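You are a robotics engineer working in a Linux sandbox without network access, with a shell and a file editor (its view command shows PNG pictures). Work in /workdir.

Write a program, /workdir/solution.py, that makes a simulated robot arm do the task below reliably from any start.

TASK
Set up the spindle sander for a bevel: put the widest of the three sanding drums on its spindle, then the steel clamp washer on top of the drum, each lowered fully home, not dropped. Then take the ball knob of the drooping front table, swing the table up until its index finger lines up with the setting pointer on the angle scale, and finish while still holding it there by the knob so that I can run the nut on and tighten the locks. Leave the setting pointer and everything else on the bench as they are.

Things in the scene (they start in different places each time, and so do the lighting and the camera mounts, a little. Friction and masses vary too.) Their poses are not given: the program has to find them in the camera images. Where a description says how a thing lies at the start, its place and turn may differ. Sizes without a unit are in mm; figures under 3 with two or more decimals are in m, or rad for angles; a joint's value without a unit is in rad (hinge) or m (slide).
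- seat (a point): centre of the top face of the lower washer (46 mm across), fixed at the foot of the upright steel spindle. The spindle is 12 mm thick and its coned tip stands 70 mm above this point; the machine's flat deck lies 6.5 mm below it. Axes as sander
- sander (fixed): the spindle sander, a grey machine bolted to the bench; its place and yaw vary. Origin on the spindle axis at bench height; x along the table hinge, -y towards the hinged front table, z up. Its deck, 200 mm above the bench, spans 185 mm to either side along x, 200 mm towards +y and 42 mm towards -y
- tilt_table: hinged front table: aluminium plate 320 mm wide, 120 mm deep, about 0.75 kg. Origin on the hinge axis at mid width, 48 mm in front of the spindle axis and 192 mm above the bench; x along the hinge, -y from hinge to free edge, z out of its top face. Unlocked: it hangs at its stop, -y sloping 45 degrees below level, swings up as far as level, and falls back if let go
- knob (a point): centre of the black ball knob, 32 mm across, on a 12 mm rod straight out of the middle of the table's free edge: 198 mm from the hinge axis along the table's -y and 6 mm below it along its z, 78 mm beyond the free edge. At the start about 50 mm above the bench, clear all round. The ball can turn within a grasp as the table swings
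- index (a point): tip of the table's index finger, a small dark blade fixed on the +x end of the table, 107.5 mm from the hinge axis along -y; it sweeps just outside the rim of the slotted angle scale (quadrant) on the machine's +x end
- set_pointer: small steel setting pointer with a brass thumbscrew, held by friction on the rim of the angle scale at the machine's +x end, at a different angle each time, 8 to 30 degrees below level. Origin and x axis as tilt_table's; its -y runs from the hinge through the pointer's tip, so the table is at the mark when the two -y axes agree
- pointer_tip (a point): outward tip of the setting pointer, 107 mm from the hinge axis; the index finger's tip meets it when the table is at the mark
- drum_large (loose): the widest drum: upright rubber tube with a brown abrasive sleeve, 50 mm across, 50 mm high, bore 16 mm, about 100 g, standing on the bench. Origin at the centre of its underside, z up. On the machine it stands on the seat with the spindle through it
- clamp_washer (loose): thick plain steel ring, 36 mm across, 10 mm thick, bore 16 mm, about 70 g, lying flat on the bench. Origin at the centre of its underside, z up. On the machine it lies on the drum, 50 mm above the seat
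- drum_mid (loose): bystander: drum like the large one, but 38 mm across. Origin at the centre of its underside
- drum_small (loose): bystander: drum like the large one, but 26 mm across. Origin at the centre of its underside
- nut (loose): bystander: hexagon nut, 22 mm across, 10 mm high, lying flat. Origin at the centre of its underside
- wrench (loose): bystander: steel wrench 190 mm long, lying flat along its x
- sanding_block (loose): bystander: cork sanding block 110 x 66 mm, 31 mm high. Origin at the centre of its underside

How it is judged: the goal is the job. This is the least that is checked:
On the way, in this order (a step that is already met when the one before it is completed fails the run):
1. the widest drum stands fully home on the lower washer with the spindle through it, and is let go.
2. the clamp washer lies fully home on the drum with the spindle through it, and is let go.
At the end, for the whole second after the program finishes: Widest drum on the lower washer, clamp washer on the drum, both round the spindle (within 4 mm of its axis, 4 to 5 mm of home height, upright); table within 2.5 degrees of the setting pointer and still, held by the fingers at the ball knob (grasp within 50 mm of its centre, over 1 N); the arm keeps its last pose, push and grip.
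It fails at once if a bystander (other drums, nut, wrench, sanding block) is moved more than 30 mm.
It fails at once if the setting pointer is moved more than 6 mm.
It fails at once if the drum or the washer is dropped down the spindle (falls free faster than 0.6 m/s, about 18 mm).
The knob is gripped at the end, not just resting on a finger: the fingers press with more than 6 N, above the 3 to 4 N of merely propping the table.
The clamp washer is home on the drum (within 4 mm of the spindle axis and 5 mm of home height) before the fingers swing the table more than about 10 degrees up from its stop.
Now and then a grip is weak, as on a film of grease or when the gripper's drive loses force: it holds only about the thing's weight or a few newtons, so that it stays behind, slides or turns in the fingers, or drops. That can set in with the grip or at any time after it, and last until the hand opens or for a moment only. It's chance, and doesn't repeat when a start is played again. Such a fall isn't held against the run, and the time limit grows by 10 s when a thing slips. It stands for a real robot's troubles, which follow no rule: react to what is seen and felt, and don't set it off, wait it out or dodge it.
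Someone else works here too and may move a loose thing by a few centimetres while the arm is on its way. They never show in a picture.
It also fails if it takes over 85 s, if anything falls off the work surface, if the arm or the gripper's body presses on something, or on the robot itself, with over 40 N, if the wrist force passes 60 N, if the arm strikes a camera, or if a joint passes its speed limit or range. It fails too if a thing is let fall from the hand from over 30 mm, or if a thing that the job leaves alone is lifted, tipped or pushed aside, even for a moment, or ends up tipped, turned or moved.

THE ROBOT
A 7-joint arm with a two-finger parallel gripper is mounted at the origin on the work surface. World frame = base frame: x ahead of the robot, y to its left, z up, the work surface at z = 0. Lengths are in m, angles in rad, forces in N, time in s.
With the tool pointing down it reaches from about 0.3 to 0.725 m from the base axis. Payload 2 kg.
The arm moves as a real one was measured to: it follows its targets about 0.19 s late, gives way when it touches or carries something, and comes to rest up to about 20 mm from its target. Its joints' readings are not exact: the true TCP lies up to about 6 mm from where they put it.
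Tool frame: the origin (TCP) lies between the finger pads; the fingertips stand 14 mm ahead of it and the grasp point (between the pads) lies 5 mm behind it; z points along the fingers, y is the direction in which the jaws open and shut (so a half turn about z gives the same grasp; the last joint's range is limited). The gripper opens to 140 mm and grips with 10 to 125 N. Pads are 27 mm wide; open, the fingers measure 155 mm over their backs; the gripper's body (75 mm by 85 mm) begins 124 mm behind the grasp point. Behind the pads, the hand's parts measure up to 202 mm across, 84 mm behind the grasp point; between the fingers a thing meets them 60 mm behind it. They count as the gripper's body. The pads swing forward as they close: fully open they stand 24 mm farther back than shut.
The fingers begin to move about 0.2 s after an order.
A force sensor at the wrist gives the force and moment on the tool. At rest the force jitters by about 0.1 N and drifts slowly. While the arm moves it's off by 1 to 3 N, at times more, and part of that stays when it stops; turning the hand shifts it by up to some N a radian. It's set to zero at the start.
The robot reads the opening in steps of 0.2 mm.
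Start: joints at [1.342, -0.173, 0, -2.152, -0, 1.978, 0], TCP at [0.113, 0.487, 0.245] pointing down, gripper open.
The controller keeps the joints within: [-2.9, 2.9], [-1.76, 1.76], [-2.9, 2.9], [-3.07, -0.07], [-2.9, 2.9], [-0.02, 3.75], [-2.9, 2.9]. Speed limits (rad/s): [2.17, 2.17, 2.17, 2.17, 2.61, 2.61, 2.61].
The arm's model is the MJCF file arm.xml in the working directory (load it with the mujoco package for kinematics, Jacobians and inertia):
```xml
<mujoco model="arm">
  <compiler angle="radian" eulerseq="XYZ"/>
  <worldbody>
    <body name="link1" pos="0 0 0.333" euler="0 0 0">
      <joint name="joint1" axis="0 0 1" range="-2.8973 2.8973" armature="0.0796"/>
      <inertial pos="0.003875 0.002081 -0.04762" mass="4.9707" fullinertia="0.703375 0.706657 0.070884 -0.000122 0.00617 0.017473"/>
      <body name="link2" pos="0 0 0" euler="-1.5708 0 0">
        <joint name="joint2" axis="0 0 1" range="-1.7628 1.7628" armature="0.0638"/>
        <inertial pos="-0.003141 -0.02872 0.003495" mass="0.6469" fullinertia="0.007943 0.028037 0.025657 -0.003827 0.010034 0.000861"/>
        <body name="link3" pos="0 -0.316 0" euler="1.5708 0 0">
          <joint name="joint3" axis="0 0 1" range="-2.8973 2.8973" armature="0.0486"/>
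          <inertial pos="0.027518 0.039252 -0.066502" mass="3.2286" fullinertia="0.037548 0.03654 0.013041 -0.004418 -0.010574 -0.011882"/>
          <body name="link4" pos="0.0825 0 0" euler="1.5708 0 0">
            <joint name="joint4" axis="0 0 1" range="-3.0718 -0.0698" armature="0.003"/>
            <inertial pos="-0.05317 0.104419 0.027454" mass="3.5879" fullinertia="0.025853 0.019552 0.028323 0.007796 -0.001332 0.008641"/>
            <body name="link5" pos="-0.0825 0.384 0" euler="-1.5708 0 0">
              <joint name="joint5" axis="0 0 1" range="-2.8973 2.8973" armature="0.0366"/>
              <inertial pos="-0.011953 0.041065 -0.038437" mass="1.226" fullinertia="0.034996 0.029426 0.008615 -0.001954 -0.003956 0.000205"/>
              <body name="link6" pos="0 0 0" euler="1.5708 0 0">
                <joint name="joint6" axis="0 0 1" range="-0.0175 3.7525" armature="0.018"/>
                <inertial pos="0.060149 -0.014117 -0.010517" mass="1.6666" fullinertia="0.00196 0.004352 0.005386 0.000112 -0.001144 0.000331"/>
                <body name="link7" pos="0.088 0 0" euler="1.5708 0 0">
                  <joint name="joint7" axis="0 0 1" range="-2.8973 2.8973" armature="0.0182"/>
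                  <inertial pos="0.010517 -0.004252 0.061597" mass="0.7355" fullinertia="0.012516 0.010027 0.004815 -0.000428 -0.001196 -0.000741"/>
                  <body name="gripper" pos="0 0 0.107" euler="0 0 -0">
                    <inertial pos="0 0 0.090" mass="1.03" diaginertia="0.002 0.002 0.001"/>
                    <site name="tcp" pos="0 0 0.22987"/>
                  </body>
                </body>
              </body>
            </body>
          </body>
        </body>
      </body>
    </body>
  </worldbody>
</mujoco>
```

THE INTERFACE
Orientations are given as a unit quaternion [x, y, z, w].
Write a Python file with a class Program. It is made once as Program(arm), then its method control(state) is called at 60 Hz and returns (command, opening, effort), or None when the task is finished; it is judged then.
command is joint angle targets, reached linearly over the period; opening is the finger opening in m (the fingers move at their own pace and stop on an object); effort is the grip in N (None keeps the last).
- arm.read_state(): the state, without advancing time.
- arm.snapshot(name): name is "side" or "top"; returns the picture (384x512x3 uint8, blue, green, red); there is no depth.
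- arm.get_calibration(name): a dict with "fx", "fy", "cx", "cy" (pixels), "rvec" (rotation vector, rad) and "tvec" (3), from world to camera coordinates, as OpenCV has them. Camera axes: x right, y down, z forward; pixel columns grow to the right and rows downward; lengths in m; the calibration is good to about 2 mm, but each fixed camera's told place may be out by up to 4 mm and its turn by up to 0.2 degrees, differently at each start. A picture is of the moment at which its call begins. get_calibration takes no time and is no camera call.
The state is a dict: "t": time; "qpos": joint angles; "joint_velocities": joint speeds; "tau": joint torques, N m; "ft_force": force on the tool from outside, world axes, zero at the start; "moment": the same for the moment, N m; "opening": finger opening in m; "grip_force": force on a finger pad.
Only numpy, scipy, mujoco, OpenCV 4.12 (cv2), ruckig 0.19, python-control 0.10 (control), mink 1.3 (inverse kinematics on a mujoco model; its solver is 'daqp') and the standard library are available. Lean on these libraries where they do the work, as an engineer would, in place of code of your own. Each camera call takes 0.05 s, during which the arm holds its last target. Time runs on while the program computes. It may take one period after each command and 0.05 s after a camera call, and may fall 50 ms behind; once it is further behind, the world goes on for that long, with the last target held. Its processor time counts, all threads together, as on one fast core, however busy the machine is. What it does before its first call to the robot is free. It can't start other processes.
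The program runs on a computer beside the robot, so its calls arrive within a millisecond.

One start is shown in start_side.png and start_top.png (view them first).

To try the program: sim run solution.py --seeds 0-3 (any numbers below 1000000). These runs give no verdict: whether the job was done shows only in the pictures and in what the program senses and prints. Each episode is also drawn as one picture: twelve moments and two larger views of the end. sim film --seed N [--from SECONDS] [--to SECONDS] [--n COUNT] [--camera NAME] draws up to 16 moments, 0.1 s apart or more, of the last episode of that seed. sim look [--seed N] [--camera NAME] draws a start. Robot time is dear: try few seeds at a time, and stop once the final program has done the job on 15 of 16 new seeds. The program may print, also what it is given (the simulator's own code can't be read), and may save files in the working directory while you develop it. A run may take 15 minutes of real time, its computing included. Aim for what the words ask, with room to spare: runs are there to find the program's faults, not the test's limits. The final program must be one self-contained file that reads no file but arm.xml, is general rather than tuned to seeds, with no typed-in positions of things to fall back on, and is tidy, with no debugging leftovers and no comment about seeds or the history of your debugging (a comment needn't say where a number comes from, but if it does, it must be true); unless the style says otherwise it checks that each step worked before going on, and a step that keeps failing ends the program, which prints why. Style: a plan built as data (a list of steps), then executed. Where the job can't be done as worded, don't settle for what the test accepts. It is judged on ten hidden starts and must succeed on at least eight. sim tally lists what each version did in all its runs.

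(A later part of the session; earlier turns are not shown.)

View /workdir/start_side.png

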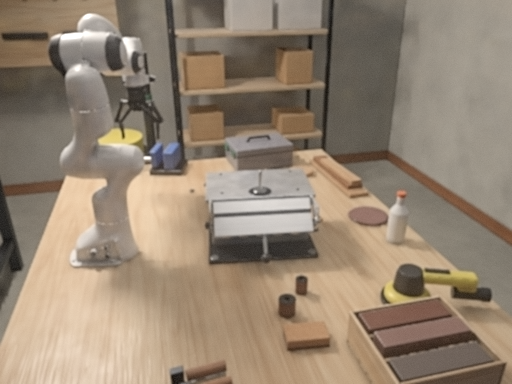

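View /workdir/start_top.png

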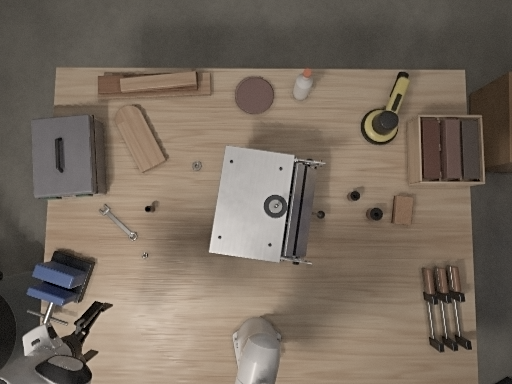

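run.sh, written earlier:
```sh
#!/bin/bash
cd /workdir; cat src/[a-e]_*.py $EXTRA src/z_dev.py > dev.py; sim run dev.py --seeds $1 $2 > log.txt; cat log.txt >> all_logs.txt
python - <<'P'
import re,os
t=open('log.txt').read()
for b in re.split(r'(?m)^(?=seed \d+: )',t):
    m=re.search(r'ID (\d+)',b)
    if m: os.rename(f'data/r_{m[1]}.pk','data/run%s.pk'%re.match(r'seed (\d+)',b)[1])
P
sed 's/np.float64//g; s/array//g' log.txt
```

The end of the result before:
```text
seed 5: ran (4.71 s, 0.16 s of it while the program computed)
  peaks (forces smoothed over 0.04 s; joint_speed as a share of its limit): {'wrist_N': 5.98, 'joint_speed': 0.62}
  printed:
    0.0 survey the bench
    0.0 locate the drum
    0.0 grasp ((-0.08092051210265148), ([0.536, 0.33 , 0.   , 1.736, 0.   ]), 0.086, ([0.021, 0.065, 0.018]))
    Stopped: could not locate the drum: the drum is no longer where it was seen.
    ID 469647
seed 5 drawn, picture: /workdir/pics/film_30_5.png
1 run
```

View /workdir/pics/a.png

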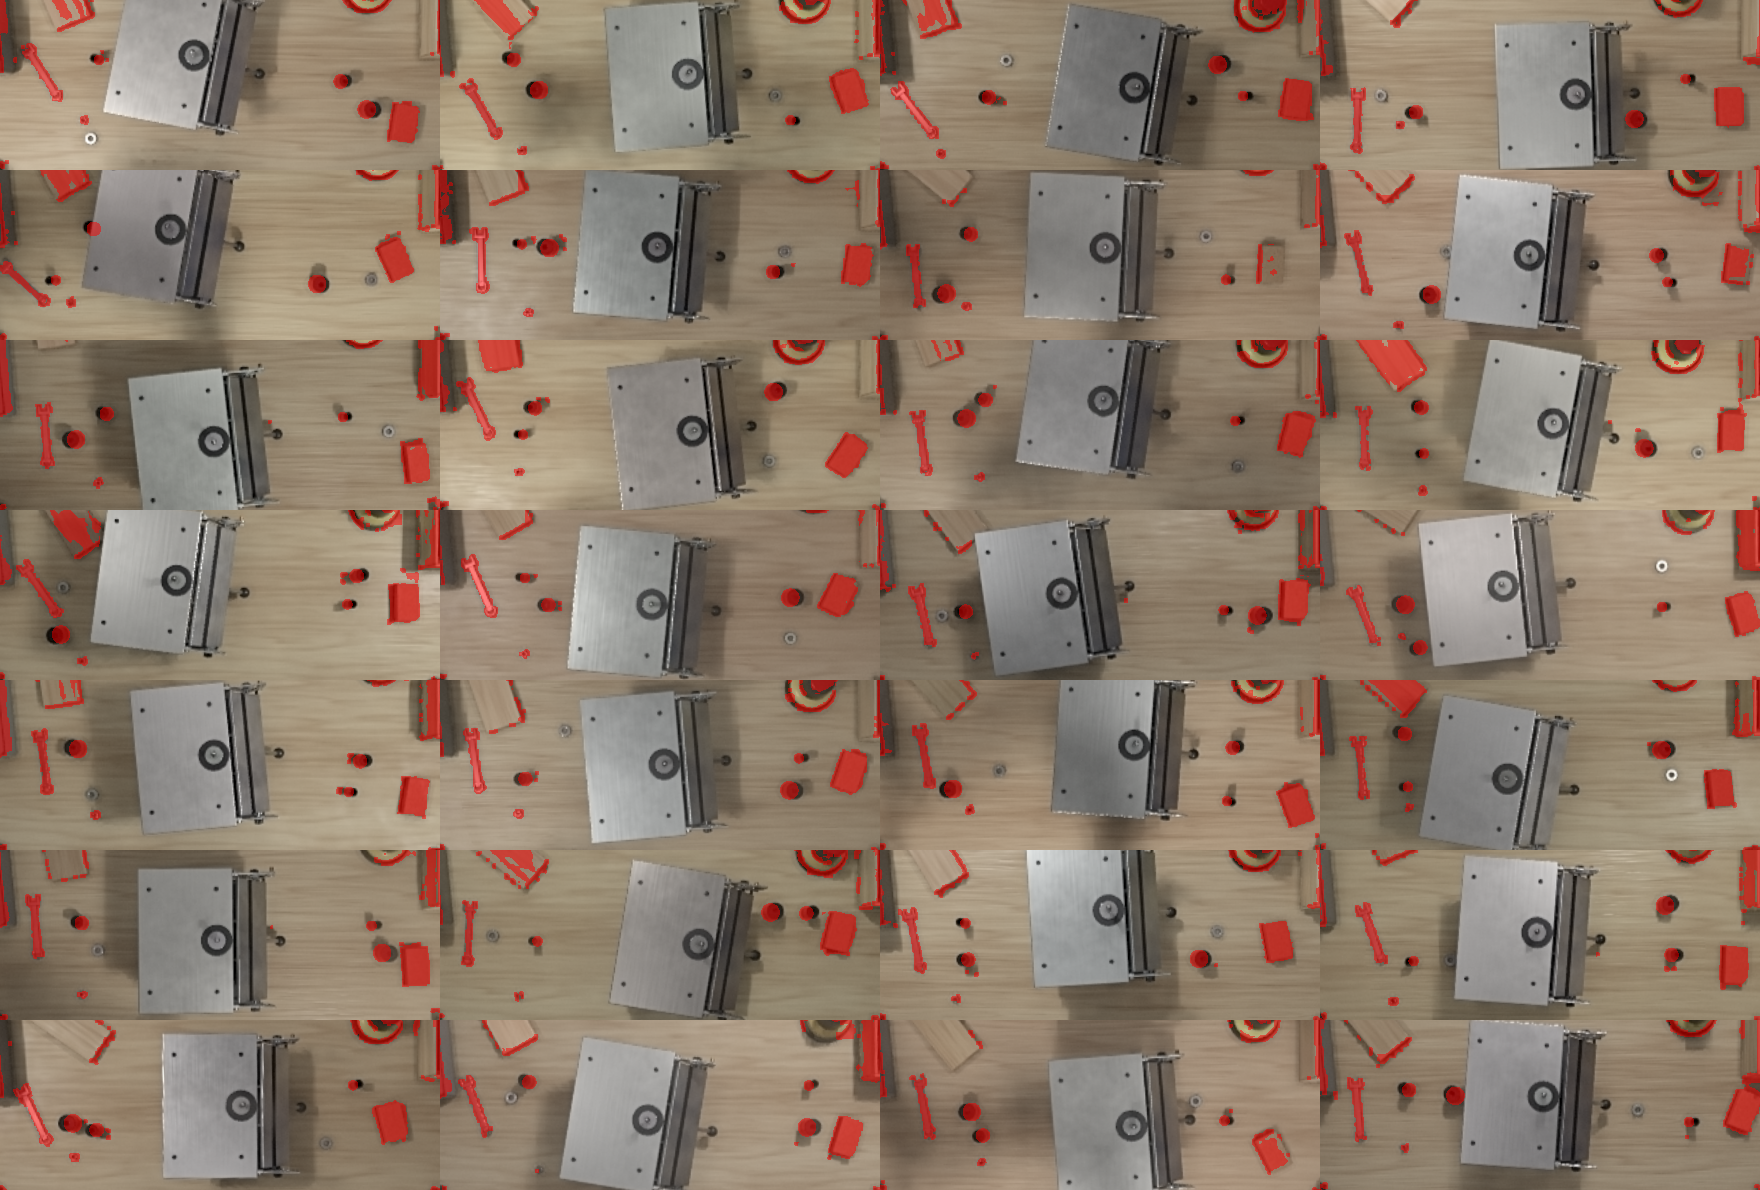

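```bash
cd /workdir; cat > lib.py <<'E'
import pickle,glob,time,sys
for f in sorted(glob.glob('src/[a-e]_*.py')): exec(open(f).read())
def log(*a): pass
np.set_printoptions(precision=3, suppress=True, linewidth=200)
def run(k): return pickle.load(open(f'data/run{k}.pk','rb'))
E
cat > show.py <<'E'
from lib import *
L=run(sys.argv[1]);cam=Camera(L['cal']['top']);A=[]
for t,n,im,q,so in L['pics']:
    if n!='top' or t<.5 or t>float(sys.argv[2]) or (len(sys.argv)>3 and t<float(sys.argv[3])): continue
    im=im.astype('f4');m=cam.cover(im.shape,so);o=cv2.resize(im*1.2,None,fx=2,fy=2,interpolation=cv2.INTER_CUBIC).clip(0,255).astype('u1')
    cv2.drawContours(o,cv2.findContours(cv2.resize(m,None,fx=2,fy=2),0,1)[0],-1,(0,0,255));o=o[200:620,100:900].copy();cv2.putText(o,'%.1f'%t,(10,20),0,.6,(255,0,0),2);A.append(o)
if len(A)%2:A.append(A[0]*0)
cv2.imwrite('pics/a.png',np.vstack([np.hstack(A[i:i+2]) for i in range(0,len(A),2)]))
E
python show.py 5 99
cat > pl.py <<'E'
from lib import *
import matplotlib;matplotlib.use('Agg');import matplotlib.pyplot as P
L=run(sys.argv[1]);S=L['states'];g=lambda k:np.array([l[k] for l in S]);t=g('t');lo,hi=(map(float,sys.argv[2:4]) if len(sys.argv)>2 else (0,99));w=(t>=lo)&(t<=hi)
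po=g('pose');tip=g('tip');e=tip-.5*(np.roll(po,5,0)+np.roll(po,6,0))[:,:3];s=Sander(*L['job']['sander'])
f,a=P.subplots(6,1,figsize=(17,14),sharex=True)
a[0].plot(t[w],s.local(tip)[w]*1e3);a[1].plot(t[w],e[w]*1e3);a[1].set_ylim(-6,6);a[2].plot(t[w],(g('ft_force')-g('zero'))[w]);a[3].plot(t[w],g('opening')[w]*1e3);a[3].plot(t[w],g('grip_force')[w]);a[4].plot(t[w],g('I')[w]);a[5].plot(t[w],g('moment')[w])
for x in a:x.grid()
P.tight_layout();P.savefig('pics/b.png',dpi=85)
E
python pl.py 5
```

View /workdir/pics/a.png

View /workdir/pics/b.png

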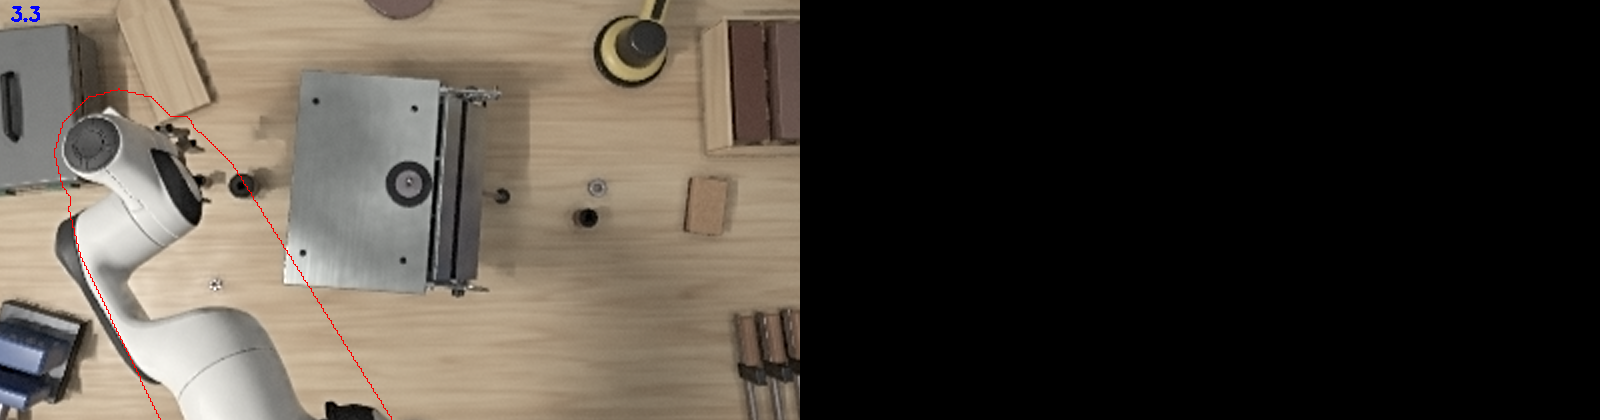

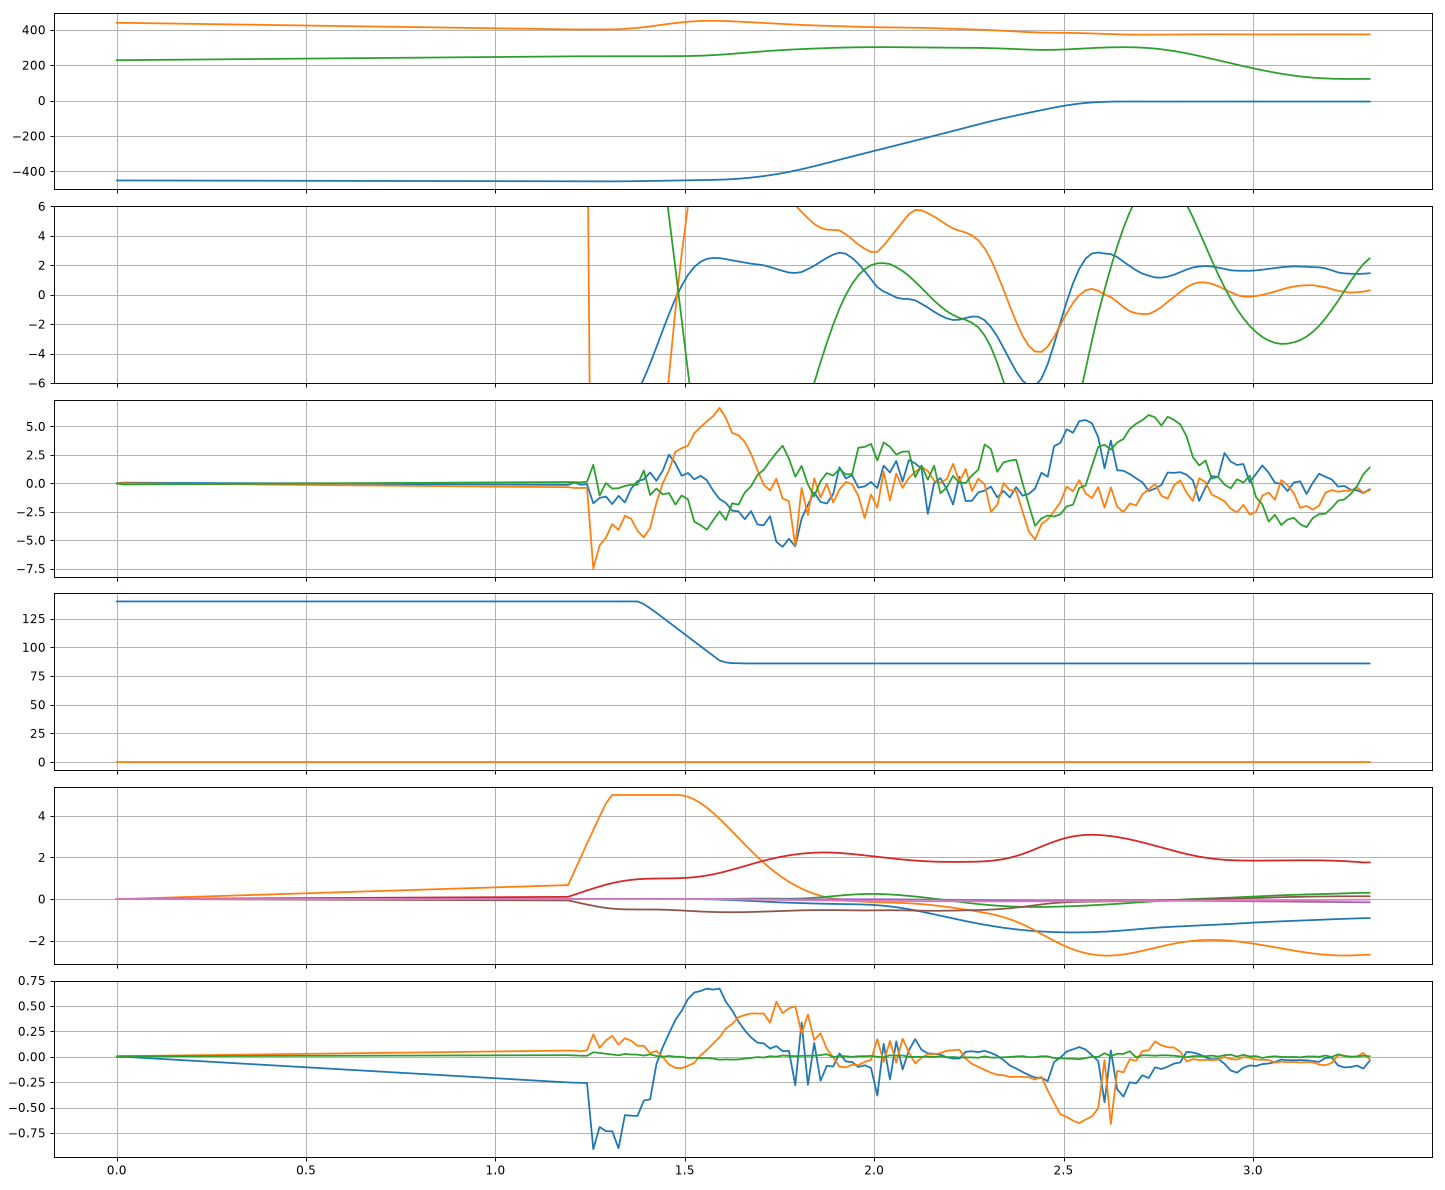

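```bash
cd /workdir; python - <<'E'
s=open('src/d_robot.py').read()
a=s.index('    def solids');b=s.index('    def aim')
s=s[:a]+'''    def solids(self):
        """Rough convex hulls of the arm, to tell what it hides from the top camera."""
        balls = []
        for name, centre, radius in ARM_BALLS:
            body = self.data.body(name)
            balls.append(body.xpos + body.xmat.reshape(3, 3) @ centre + radius * compass(12))
        hand = self.tip + hand_outline(self.state["opening"]) @ self.data.site("tcp").xmat.reshape(3, 3).T
        return [hand] + [np.vstack(pair) for pair in zip(balls, balls[1:])]

'''+s[b:]
s=s.replace('''BUMP_FORCE = 14.0
''','''BUMP_FORCE = 14.0
# The arm's outline as a chain of balls: (link, centre, radius).
ARM_BALLS = [("link2", (0, 0, 0), 0.13), ("link3", (0, 0, -0.08), 0.08), ("link4", (0, 0, 0), 0.125),
             ("link5", (0, 0, -0.25), 0.075), ("link5", (0, 0.075, -0.13), 0.055),
             ("link5", (0, 0.075, 0), 0.065), ("link6", (0, 0, 0), 0.065), ("link6", (0.088, 0.04, 0), 0.06),
             ("link7", (0, 0, 0.09), 0.055), ("link7", (0.04, 0.04, 0.08), 0.04)]
''')
s=s.replace('''        self.servo = Servo(model, state["qpos"].copy())
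''','').replace('''        self.arrived = True
        self.jaws''','''        self.servo = Servo(model, self.joints_for(self.pose))
        self.jaws''')
a=s.index('    def tick');b=s.index('        yield target')
s=s[:a]+'''    def joints_for(self, pose):
        axes = hand_axes(*pose[3:])
        self.hand_task.set_target(mink.SE3.from_rotation_and_translation(
            mink.SO3.from_matrix(axes), pose[:3] - TIP_AHEAD * axes[:, 2]))
        for _ in range(2):
            velocity = mink.solve_ik(self.reference, [self.hand_task, self.elbow_task], DT, "daqp",
                                     damping=1e-5, limits=self.limits)
            self.reference.integrate_inplace(velocity, DT)
        return self.reference.q

    def tick(self):
        self.arrived = self.planner.update(self.path, self.step) == ruckig.Result.Finished
        self.step.pass_to_input(self.path)
        target = self.servo.command(self.joints_for(self.pose), self.state["qpos"], self.state["joint_velocities"])
'''+s[b:]
open('src/d_robot.py','w').write(s)
E
./run.sh 5 --film; python show.py 5 30; python pl.py 5
```

View /workdir/pics/a.png

View /workdir/pics/b.png

```text
seed 5: ran (21.71 s, 0.38 s of it while the program computed)
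  peaks (forces smoothed over 0.04 s; joint_speed as a share of its limit): {'wrist_N': 8.39, 'joint_speed': 0.61}
  printed:
    0.0 survey the bench
    0.0 locate the drum
    0.0 grasp ((-0.0809205682293881), ([0.536, 0.33 , 0.   , 1.736, 0.   ]), 0.086, ([0.021, 0.065, 0.018]))
    3.6 moved [0. 0. 0.]
    3.6 pick up the drum
    3.6 grasp ((-0.2947991068286035), ([0.536, 0.33 , 0.   , 2.05 , 0.   ]), 0.086, ([0.009, 0.052, 0.018]))
    6.0 surface 2.1042009159824624
    7.5 gripped 0.047817 44.64043916843366 0.02564624590182902
    7.7 feel for the spindle with the drum
    11.4 touch [ -0.295  26.818 283.184] [0.386 2.63  1.588]
    13.8 touch [-26.909  -4.532 283.101] [-2.641  1.25   1.809]
    13.8 centre [  4.084  -3.871 283.146]
    14.8 lower the drum home
    17.4 seat [ 2.223 -4.146  1.234] [-1.692  1.219  8.425]
    18.3 locate the washer
    18.3 grasp ((-0.07026145955713864), ([ 0.525, -0.376,  0.   ,  0.04 ,  0.   ]), 0.072, ([0.024, 0.112, 0.018]))
    Stopped: could not locate the washer: the washer is no longer where it was seen.
    ID 469647
seed 5 drawn, picture: /workdir/pics/film_31_5.png
1 run
```

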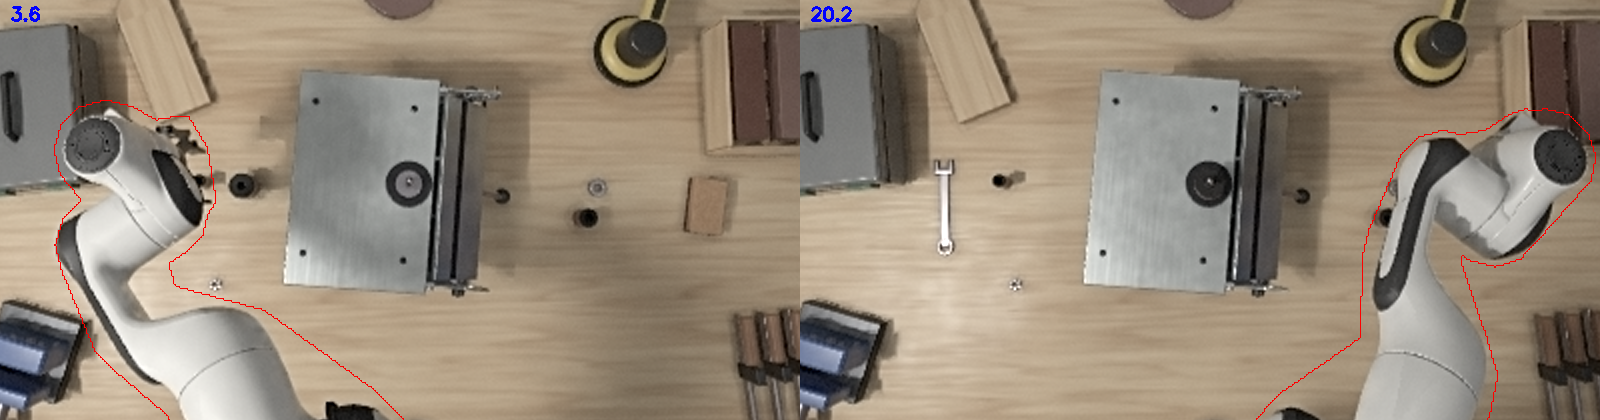

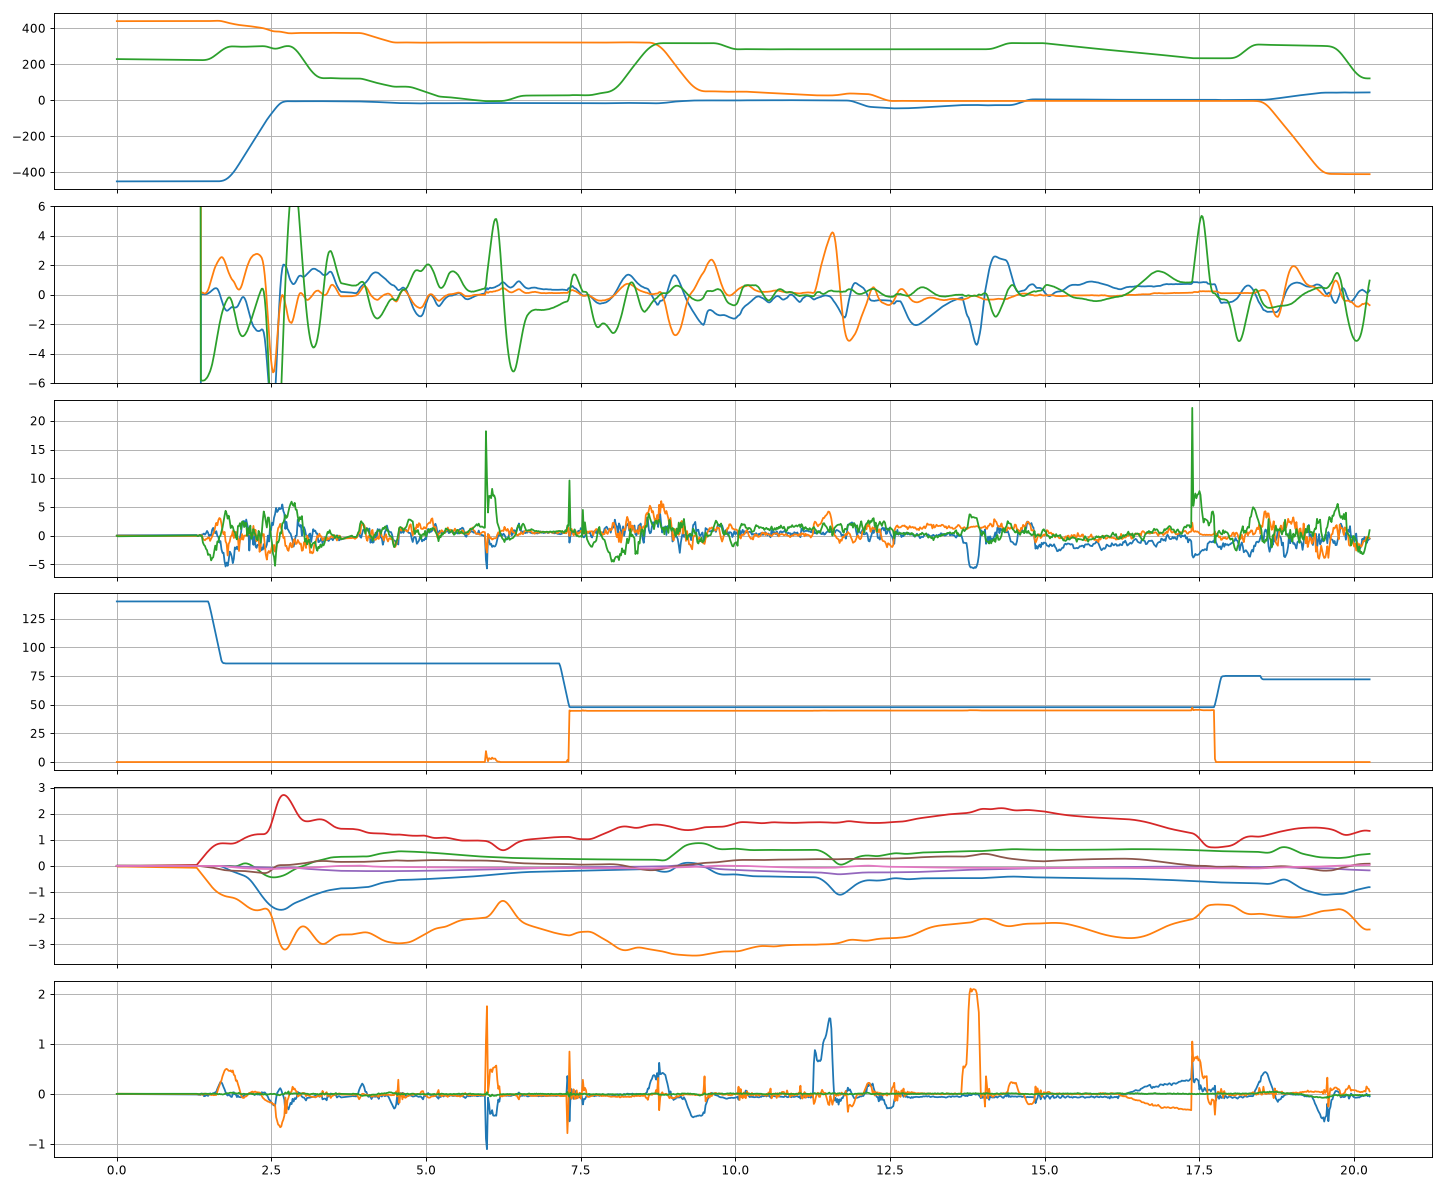

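```bash
cd /workdir; python - <<'E'
from lib import *
L=run(5);S=L['states'];g=lambda k:np.array([l[k] for l in S]);t=g('t');s=Sander(*L['job']['sander'])
for lo,hi in((11.1,11.7),(13.55,14.0)):
    w=np.where((t>lo)&(t<hi))[0][::2];print(np.c_[t[w],s.local(g('tip'))[w]*1e3,(g('ft_force')-g('zero'))[w],g('moment')[w]].round(2))
E
```

```text
[[ 11.12  -0.18  29.9  283.1    0.73  -0.09   1.37  -0.07   0.04   0.01]
 [ 11.15  -0.09  29.32 283.11   0.82   0.07   1.19  -0.07   0.     0.  ]
 [ 11.18  -0.1   28.72 283.09   0.73   0.08   1.    -0.07  -0.     0.  ]
 [ 11.22  -0.17  28.11 283.07   0.61  -0.31   1.07  -0.07   0.     0.01]
 [ 11.25  -0.29  27.46 283.04   0.39   0.27   1.3   -0.06  -0.     0.  ]
 [ 11.28  -0.32  26.96 283.13   0.43   2.46   1.17   0.88  -0.16   0.02]
 [ 11.32  -0.29  26.85 283.31   0.35   1.93   0.4    0.68   0.     0.01]
 [ 11.35  -0.29  26.89 283.32   0.8    1.92   0.68   0.68  -0.05   0.01]
 [ 11.38  -0.31  26.9  283.25   0.31   2.18   1.07   0.69   0.03   0.01]
 [ 11.42  -0.29  26.82 283.18   0.58   3.09   2.15   1.02   0.04  -0.01]
 [ 11.45  -0.3   26.72 283.24   0.28   3.41   1.77   1.12   0.02  -0.  ]
 [ 11.48  -0.36  26.56 283.33   0.7    3.8    1.3    1.29  -0.12   0.01]
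 [ 11.52  -0.39  26.41 283.4    0.61   4.15   0.69   1.52  -0.22   0.03]
 [ 11.55  -0.38  26.52 283.43   0.9    2.92   1.16   1.31  -0.12   0.  ]
 [ 11.58  -0.48  27.05 283.37   1.19   0.88   0.63   0.23  -0.13   0.01]
 [ 11.62  -0.59  27.8  283.36   0.78   0.01   1.55  -0.08   0.01   0.01]
 [ 11.65  -0.76  28.81 283.36   0.94  -0.51   1.87  -0.1    0.01   0.01]
 [ 11.68  -0.98  30.2  283.35   0.71  -1.26   1.91  -0.11   0.     0.02]]
[[ 13.57 -29.29  -4.5  283.14  -0.33   1.5    0.96  -0.05   0.     0.  ]
 [ 13.6  -28.64  -4.52 283.14   0.02   1.88   0.44  -0.05   0.     0.01]
 [ 13.63 -27.99  -4.54 283.15  -0.02   1.54   0.01  -0.06   0.     0.01]
 [ 13.67 -27.34  -4.55 283.15  -0.5    1.27   0.88  -0.01   0.36  -0.  ]
 [ 13.7  -27.27  -4.55 283.07  -1.21   1.49   0.79  -0.03   0.53   0.01]
 [ 13.73 -27.23  -4.56 283.05  -1.26   1.14   1.28  -0.03   0.6    0.01]
 [ 13.77 -26.91  -4.53 283.1   -4.21   1.39   2.71  -0.01   1.67   0.01]
 [ 13.8  -26.77  -4.48 283.06  -5.52   1.51   3.66  -0.02   2.11   0.01]
 [ 13.83 -26.78  -4.5  283.06  -5.58   1.54   3.23  -0.     2.09   0.01]
 [ 13.87 -26.77  -4.49 283.08  -5.47   1.56   3.13  -0.     2.09   0.01]
 [ 13.9  -26.79  -4.5  283.06  -5.27   1.68   3.06  -0.     2.02   0.01]
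 [ 13.93 -26.86  -4.51 283.16  -3.4    1.47   1.54  -0.02   1.64   0.01]
 [ 13.97 -27.39  -4.54 283.12   0.97   1.3    0.29  -0.08  -0.06   0.01]]
```

```bash
cd /workdir; python - <<'E'
s=open('src/d_robot.py').read()
a=s.index('    def sense');b=s.index('    @property')
s=s[:a]+'''    def sense(self, state):
        self.state = state
        self.data.qpos[:] = state["qpos"]
        mujoco.mj_kinematics(self.model, self.data)
        site = self.data.site("tcp")
        self.tip = site.xpos + TIP_AHEAD * site.xmat.reshape(3, 3)[:, 2]
        # Sideways force at the fingertips shows far more cleanly in the moment than in the force.
        lever, vertical = self.tip - self.data.body("link7").xpos, state["ft_force"][2] * UP
        self.forces.append(np.cross(state["moment"] - np.cross(lever, vertical), UP) / lever[2] + vertical)

'''+s[b:]
a=s.index('    def solids');b=s.index('    def aim')
s=s[:a]+'''    def solids(self, pose=None):
        """Rough convex hulls of the arm, now or at a pose, to tell what it hides from the top camera."""
        data = self.data
        if pose is not None:
            self.trial.update(self.state["qpos"])
            self.joints_for(pose, self.trial, 8)
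            data = self.trial.data
        balls = []
        for name, centre, radius in ARM_BALLS:
            body = data.body(name)
            balls.append(body.xpos + body.xmat.reshape(3, 3) @ centre + radius * compass(12))
        site = data.site("tcp")
        hand = site.xpos + (hand_outline(self.jaws) + TIP_AHEAD * UP) @ site.xmat.reshape(3, 3).T
        return [hand] + [np.vstack(pair) for pair in zip(balls, balls[1:])]

'''+s[b:]
a=s.index('    def joints_for');b=s.index('    def tick')
s=s[:a]+'''    def joints_for(self, pose, configuration, rounds=2):
        axes = hand_axes(*pose[3:])
        self.hand_task.set_target(mink.SE3.from_rotation_and_translation(
            mink.SO3.from_matrix(axes), pose[:3] - TIP_AHEAD * axes[:, 2]))
        for _ in range(rounds):
            velocity = mink.solve_ik(configuration, [self.hand_task, self.elbow_task], DT, "daqp",
                                     damping=1e-5, limits=self.limits)
            configuration.integrate_inplace(velocity, DT)
        return configuration.q

'''+s[b:]
s=s.replace('self.joints_for(self.pose))','self.joints_for(self.pose, self.reference))')
s=s.replace('''        target = self.servo.command(self.joints_for(self.pose), self.state''','''        reference = self.joints_for(self.pose, self.reference)
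        target = self.servo.command(reference, self.state''')
s=s.replace('''        self.reference = mink.Configuration(model, state["qpos"].copy())
''','''        self.reference, self.trial = (mink.Configuration(model, state["qpos"].copy()) for _ in range(2))
''')
s=s.replace('''if size > 1.2:
            self.shift(force / size * min(0.003 * (size - 1.2), 0.015) * DT)''','''if size > 0.4:
            self.shift(force / size * min(0.002 * (size - 0.4), 0.012) * DT)''')
s=s.replace("if abs(openings[-1] - width) > 0.003:","if not -0.005 < openings[-1] - width < 0.002:")
s=s.replace('''        for _ in range(round(patience / DT)):
            yield from self.tick()
            still = abs(self.state["joint_velocities"]).max() < 0.025
            if self.arrived and still and np.linalg.norm(self.tip - self.pose[:3]) < tolerance:
                return
''','''        calm = 0
        for _ in range(round(patience / DT)):
            yield from self.tick()
            calm = calm + 1 if self.arrived and abs(self.state["joint_velocities"]).max() < 0.03 else 0
            if calm >= 6 and np.linalg.norm(self.tip - self.pose[:3]) < tolerance:
                return
''').replace("self.force_zero + self.force(8)","self.force_zero + self.force(6)")
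open('src/d_robot.py','w').write(s)

s=open('src/e_job.py').read()
a=s.index('    def lookout');b=s.index('    def grasp_for')
s=s[:a]+'''    def lookout(self, pose):
        """The nearest pose to a grasp from which the arm leaves the place in view of the top camera."""
        around = pose[:3] + np.vstack([0.05 * compass(12), 0.05 * compass(12) + DRUM.height * UP])
        outline = hand_outline(self.robot.jaws) @ hand_axes(*pose[3:]).T
        radius, azimuth = np.linalg.norm(pose[:2]), np.arctan2(pose[1], pose[0])
        height = TRAVEL_Z if pose[2] else LOOK_Z
        outward = np.sign(azimuth)
        best = (np.inf, None)
        for step in np.arange(0.03, 0.31, 0.03):
            for aside, back in ((0.7, 0.7), (1, 0), (0, 1)):
                r, a = max(radius - back * step, 0.36), azimuth + outward * aside * step / radius
                point = np.array([r * np.cos(a), r * np.sin(a), height])
                if self.sander.clearance(point + outline).min() < 0.02:
                    point[2] = TRAVEL_Z
                trial = np.r_[point, pose[3:]]
                mask = self.top.cover(IMAGE_SHAPE, self.robot.solids(trial))
                hidden = self.top.sample(mask, around).mean()
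                if hidden == 0:
                    return trial
                best = min(best, (hidden, trial), key=lambda option: option[0])
        return best[1]

'''+s[b:]
s=s.replace("self.lookout(pose, level)","self.lookout(pose)").replace("FEEL, 2.5)","FEEL, 0.9)")
s=s.replace("robot.jaws = 0.06","robot.jaws = 0.054")
open('src/e_job.py','w').write(s)
s=open('src/d_robot.py').read()
s=s.replace("np.linalg.norm(force) > 3 * threshold","np.linalg.norm(force) > threshold + 8")
open('src/d_robot.py','w').write(s)
s=open('src/a_head.py').read()
s=s.replace("DT = 1 / 60\n","DT = 1 / 60\nIMAGE_SHAPE = (384, 512)\n")
open('src/a_head.py','w').write(s)
s=open('src/b_vision.py').read()
s=s.replace("* free > 0.2\n","* free > 0.2\n        speck &= cv2.dilate(smooth, None) > 0.15\n")
open('src/b_vision.py','w').write(s)
E
./run.sh 5 --film; python pl.py 5 15 60
```

View /workdir/pics/b.png

```text
seed 5: ran (44.81 s, 0.53 s of it while the program computed)
  peaks (forces smoothed over 0.04 s; joint_speed as a share of its limit): {'wrist_N': 10.01, 'joint_speed': 0.56}
  printed:
    0.0 survey the bench
    0.6 locate the drum
    0.6 grasp ((-0.07061791038781692), ([0.536, 0.33 , 0.   , 1.631, 0.   ]), 0.086, ([0.024, 0.071, 0.018]))
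    4.0 moved [0. 0. 0.]
    4.0 pick up the drum
    4.0 grasp ((-0.07061791038781692), ([0.536, 0.33 , 0.   , 1.631, 0.   ]), 0.086, ([0.024, 0.071, 0.018]))
    6.2 surface 2.301341048467612
    7.7 gripped 0.047124 44.61657534031474 0.025761707016340174
    8.0 feel for the spindle with the drum
    11.7 touch [ -0.185  26.121 283.208] [0.159 1.27  0.24 ]
    14.1 touch [-26.503  -5.008 283.214] [-1.15  -0.006  0.515]
    14.1 centre [  4.493  -4.524 283.262]
    15.1 lower the drum home
    17.8 seat [ 4.858 -4.295  1.404] [-2.475  0.3    7.693]
    18.7 locate the washer
    18.7 grasp ((-0.05399579497452089), ([ 0.525, -0.376,  0.   , -0.484,  0.   ]), 0.072, ([0.039, 0.117, 0.018]))
    21.1 moved [-1.  1.  0.]
    21.1 pick up the washer
    21.1 grasp ((-0.054338691909822386), ([ 0.524, -0.375,  0.   , -0.484,  0.   ]), 0.072, ([0.038, 0.116, 0.018]))
    23.4 surface 2.200045296762975
    24.6 gripped 0.032109 44.78245667169631 0.001673625745411739
    24.9 feel for the spindle with the washer
    29.2 touch [  4.48   16.475 265.499] [ 0.137  1.695 -0.54 ]
    29.2 centre [  4.493  -7.525 265.578]
    30.1 lower the washer home
    31.4 seat [ 4.061 -7.755 -0.797] [-2.232  0.409  7.471]
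    32.2 take the knob
    35.7 knob 0.028182000000000002 61.702280938625336 [-1.691  0.303  2.965] [-1.036  0.058  0.799]
    35.7 swing the table to the mark
    37.3 swing 29.999999999999996 [ 0.437  1.16  -4.562] [-0.128  0.489 -1.234] 61.0121288895607
    38.3 swing 24.000000000000004 [ 0.274  0.557 -4.733] [-0.304 -0.278 -0.204] 60.93990996479988
    39.3 swing 18.0 [-0.013  0.142 -4.854] [-0.416 -0.395 -0.23 ] 60.83392560482025
    40.4 swing 12.000000000000002 [-0.25  -1.16  -5.523] [-0.523 -0.438 -0.232] 60.73180675506592
    41.3 swing 8.0 [-0.818 -1.392 -5.275] [-0.574 -0.501 -0.325] 60.69510921835899
    43.0 swing 18.0 [-0.919 -0.22  -2.955] [-0.454 -0.605  0.763] 60.898438543081284
    ID 469647
seed 5 drawn, picture: /workdir/pics/film_32_5.png
1 run
```

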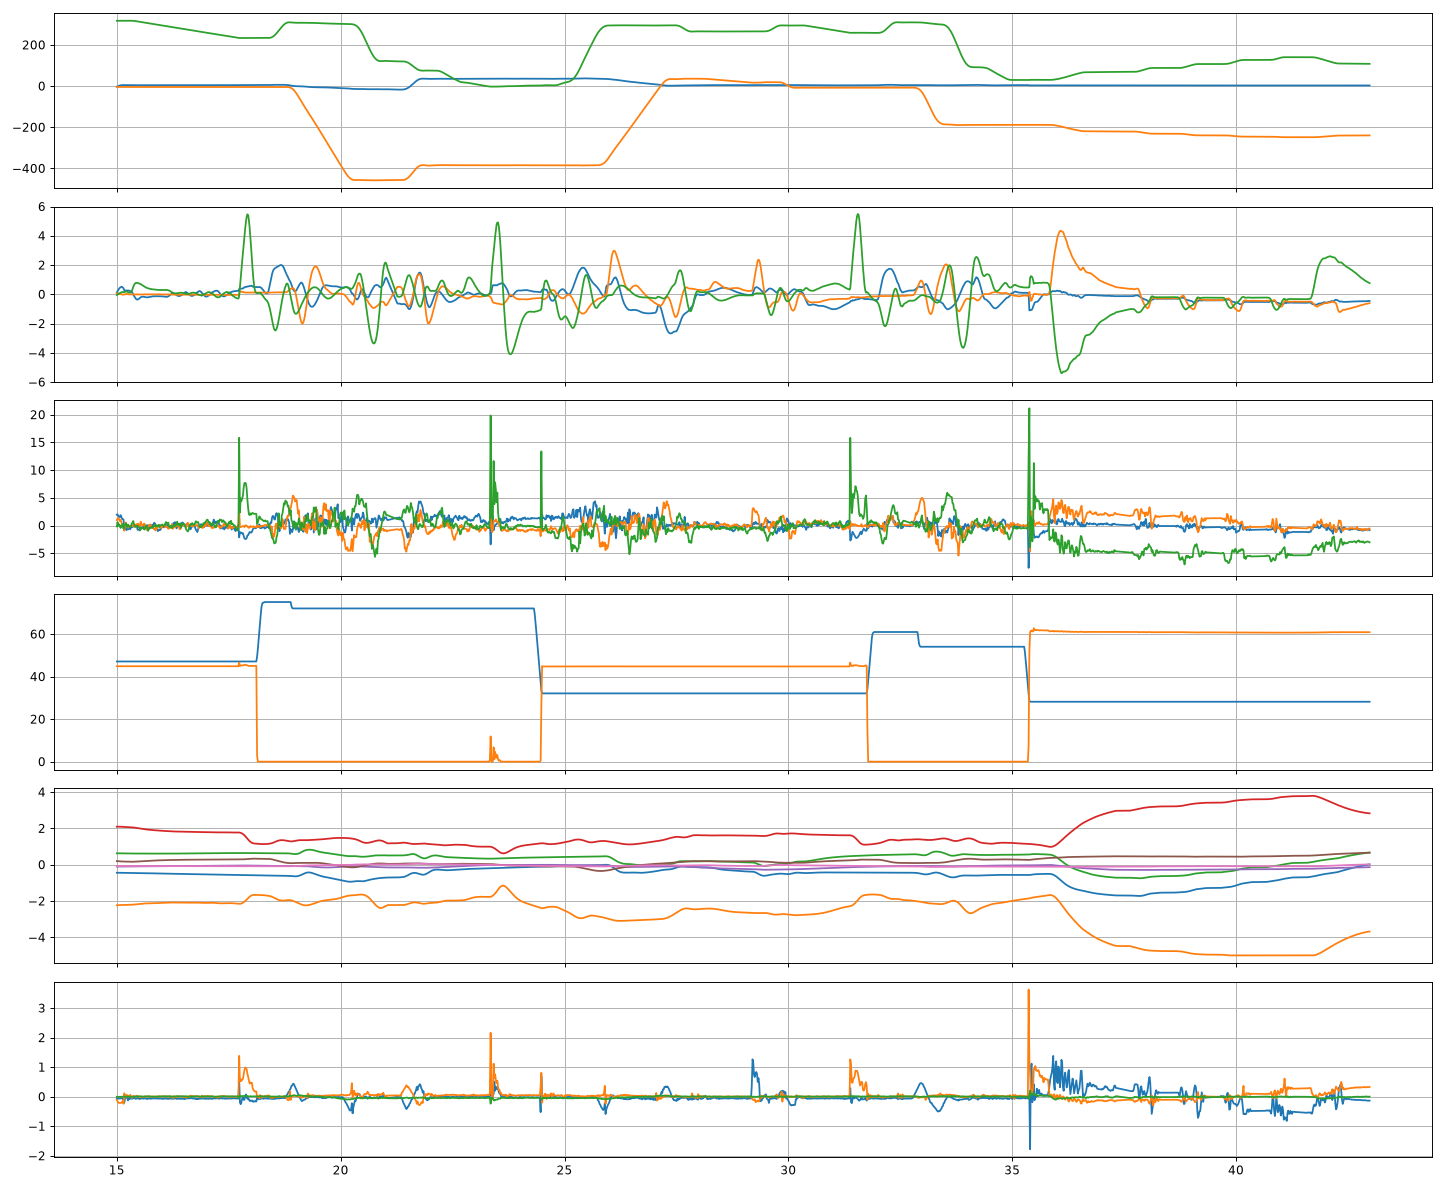

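```bash
cd /workdir; cat > s2.py <<'E'
from lib import *
L=run(sys.argv[1]);cam=Camera(L['cal']['side']);s=Sander(*L['job']['sander']);A=[]
u,v=cam.project(s.world([.05,-.1,.18])).astype(int)
for t,n,im,q,so in L['pics']:
    if n=='side': A.append(cv2.resize(im.astype('f4')[v-45:v+35,u-70:u+60],None,fx=6,fy=6,interpolation=cv2.INTER_CUBIC).clip(0,255).astype('u1'))
A=A[:6]
cv2.imwrite('pics/a.png',np.vstack([np.hstack(A[i:i+2]) for i in range(0,len(A)-1,2)]))
E
python s2.py 5
```

View /workdir/pics/a.png

View /workdir/pics/film_32_5.png

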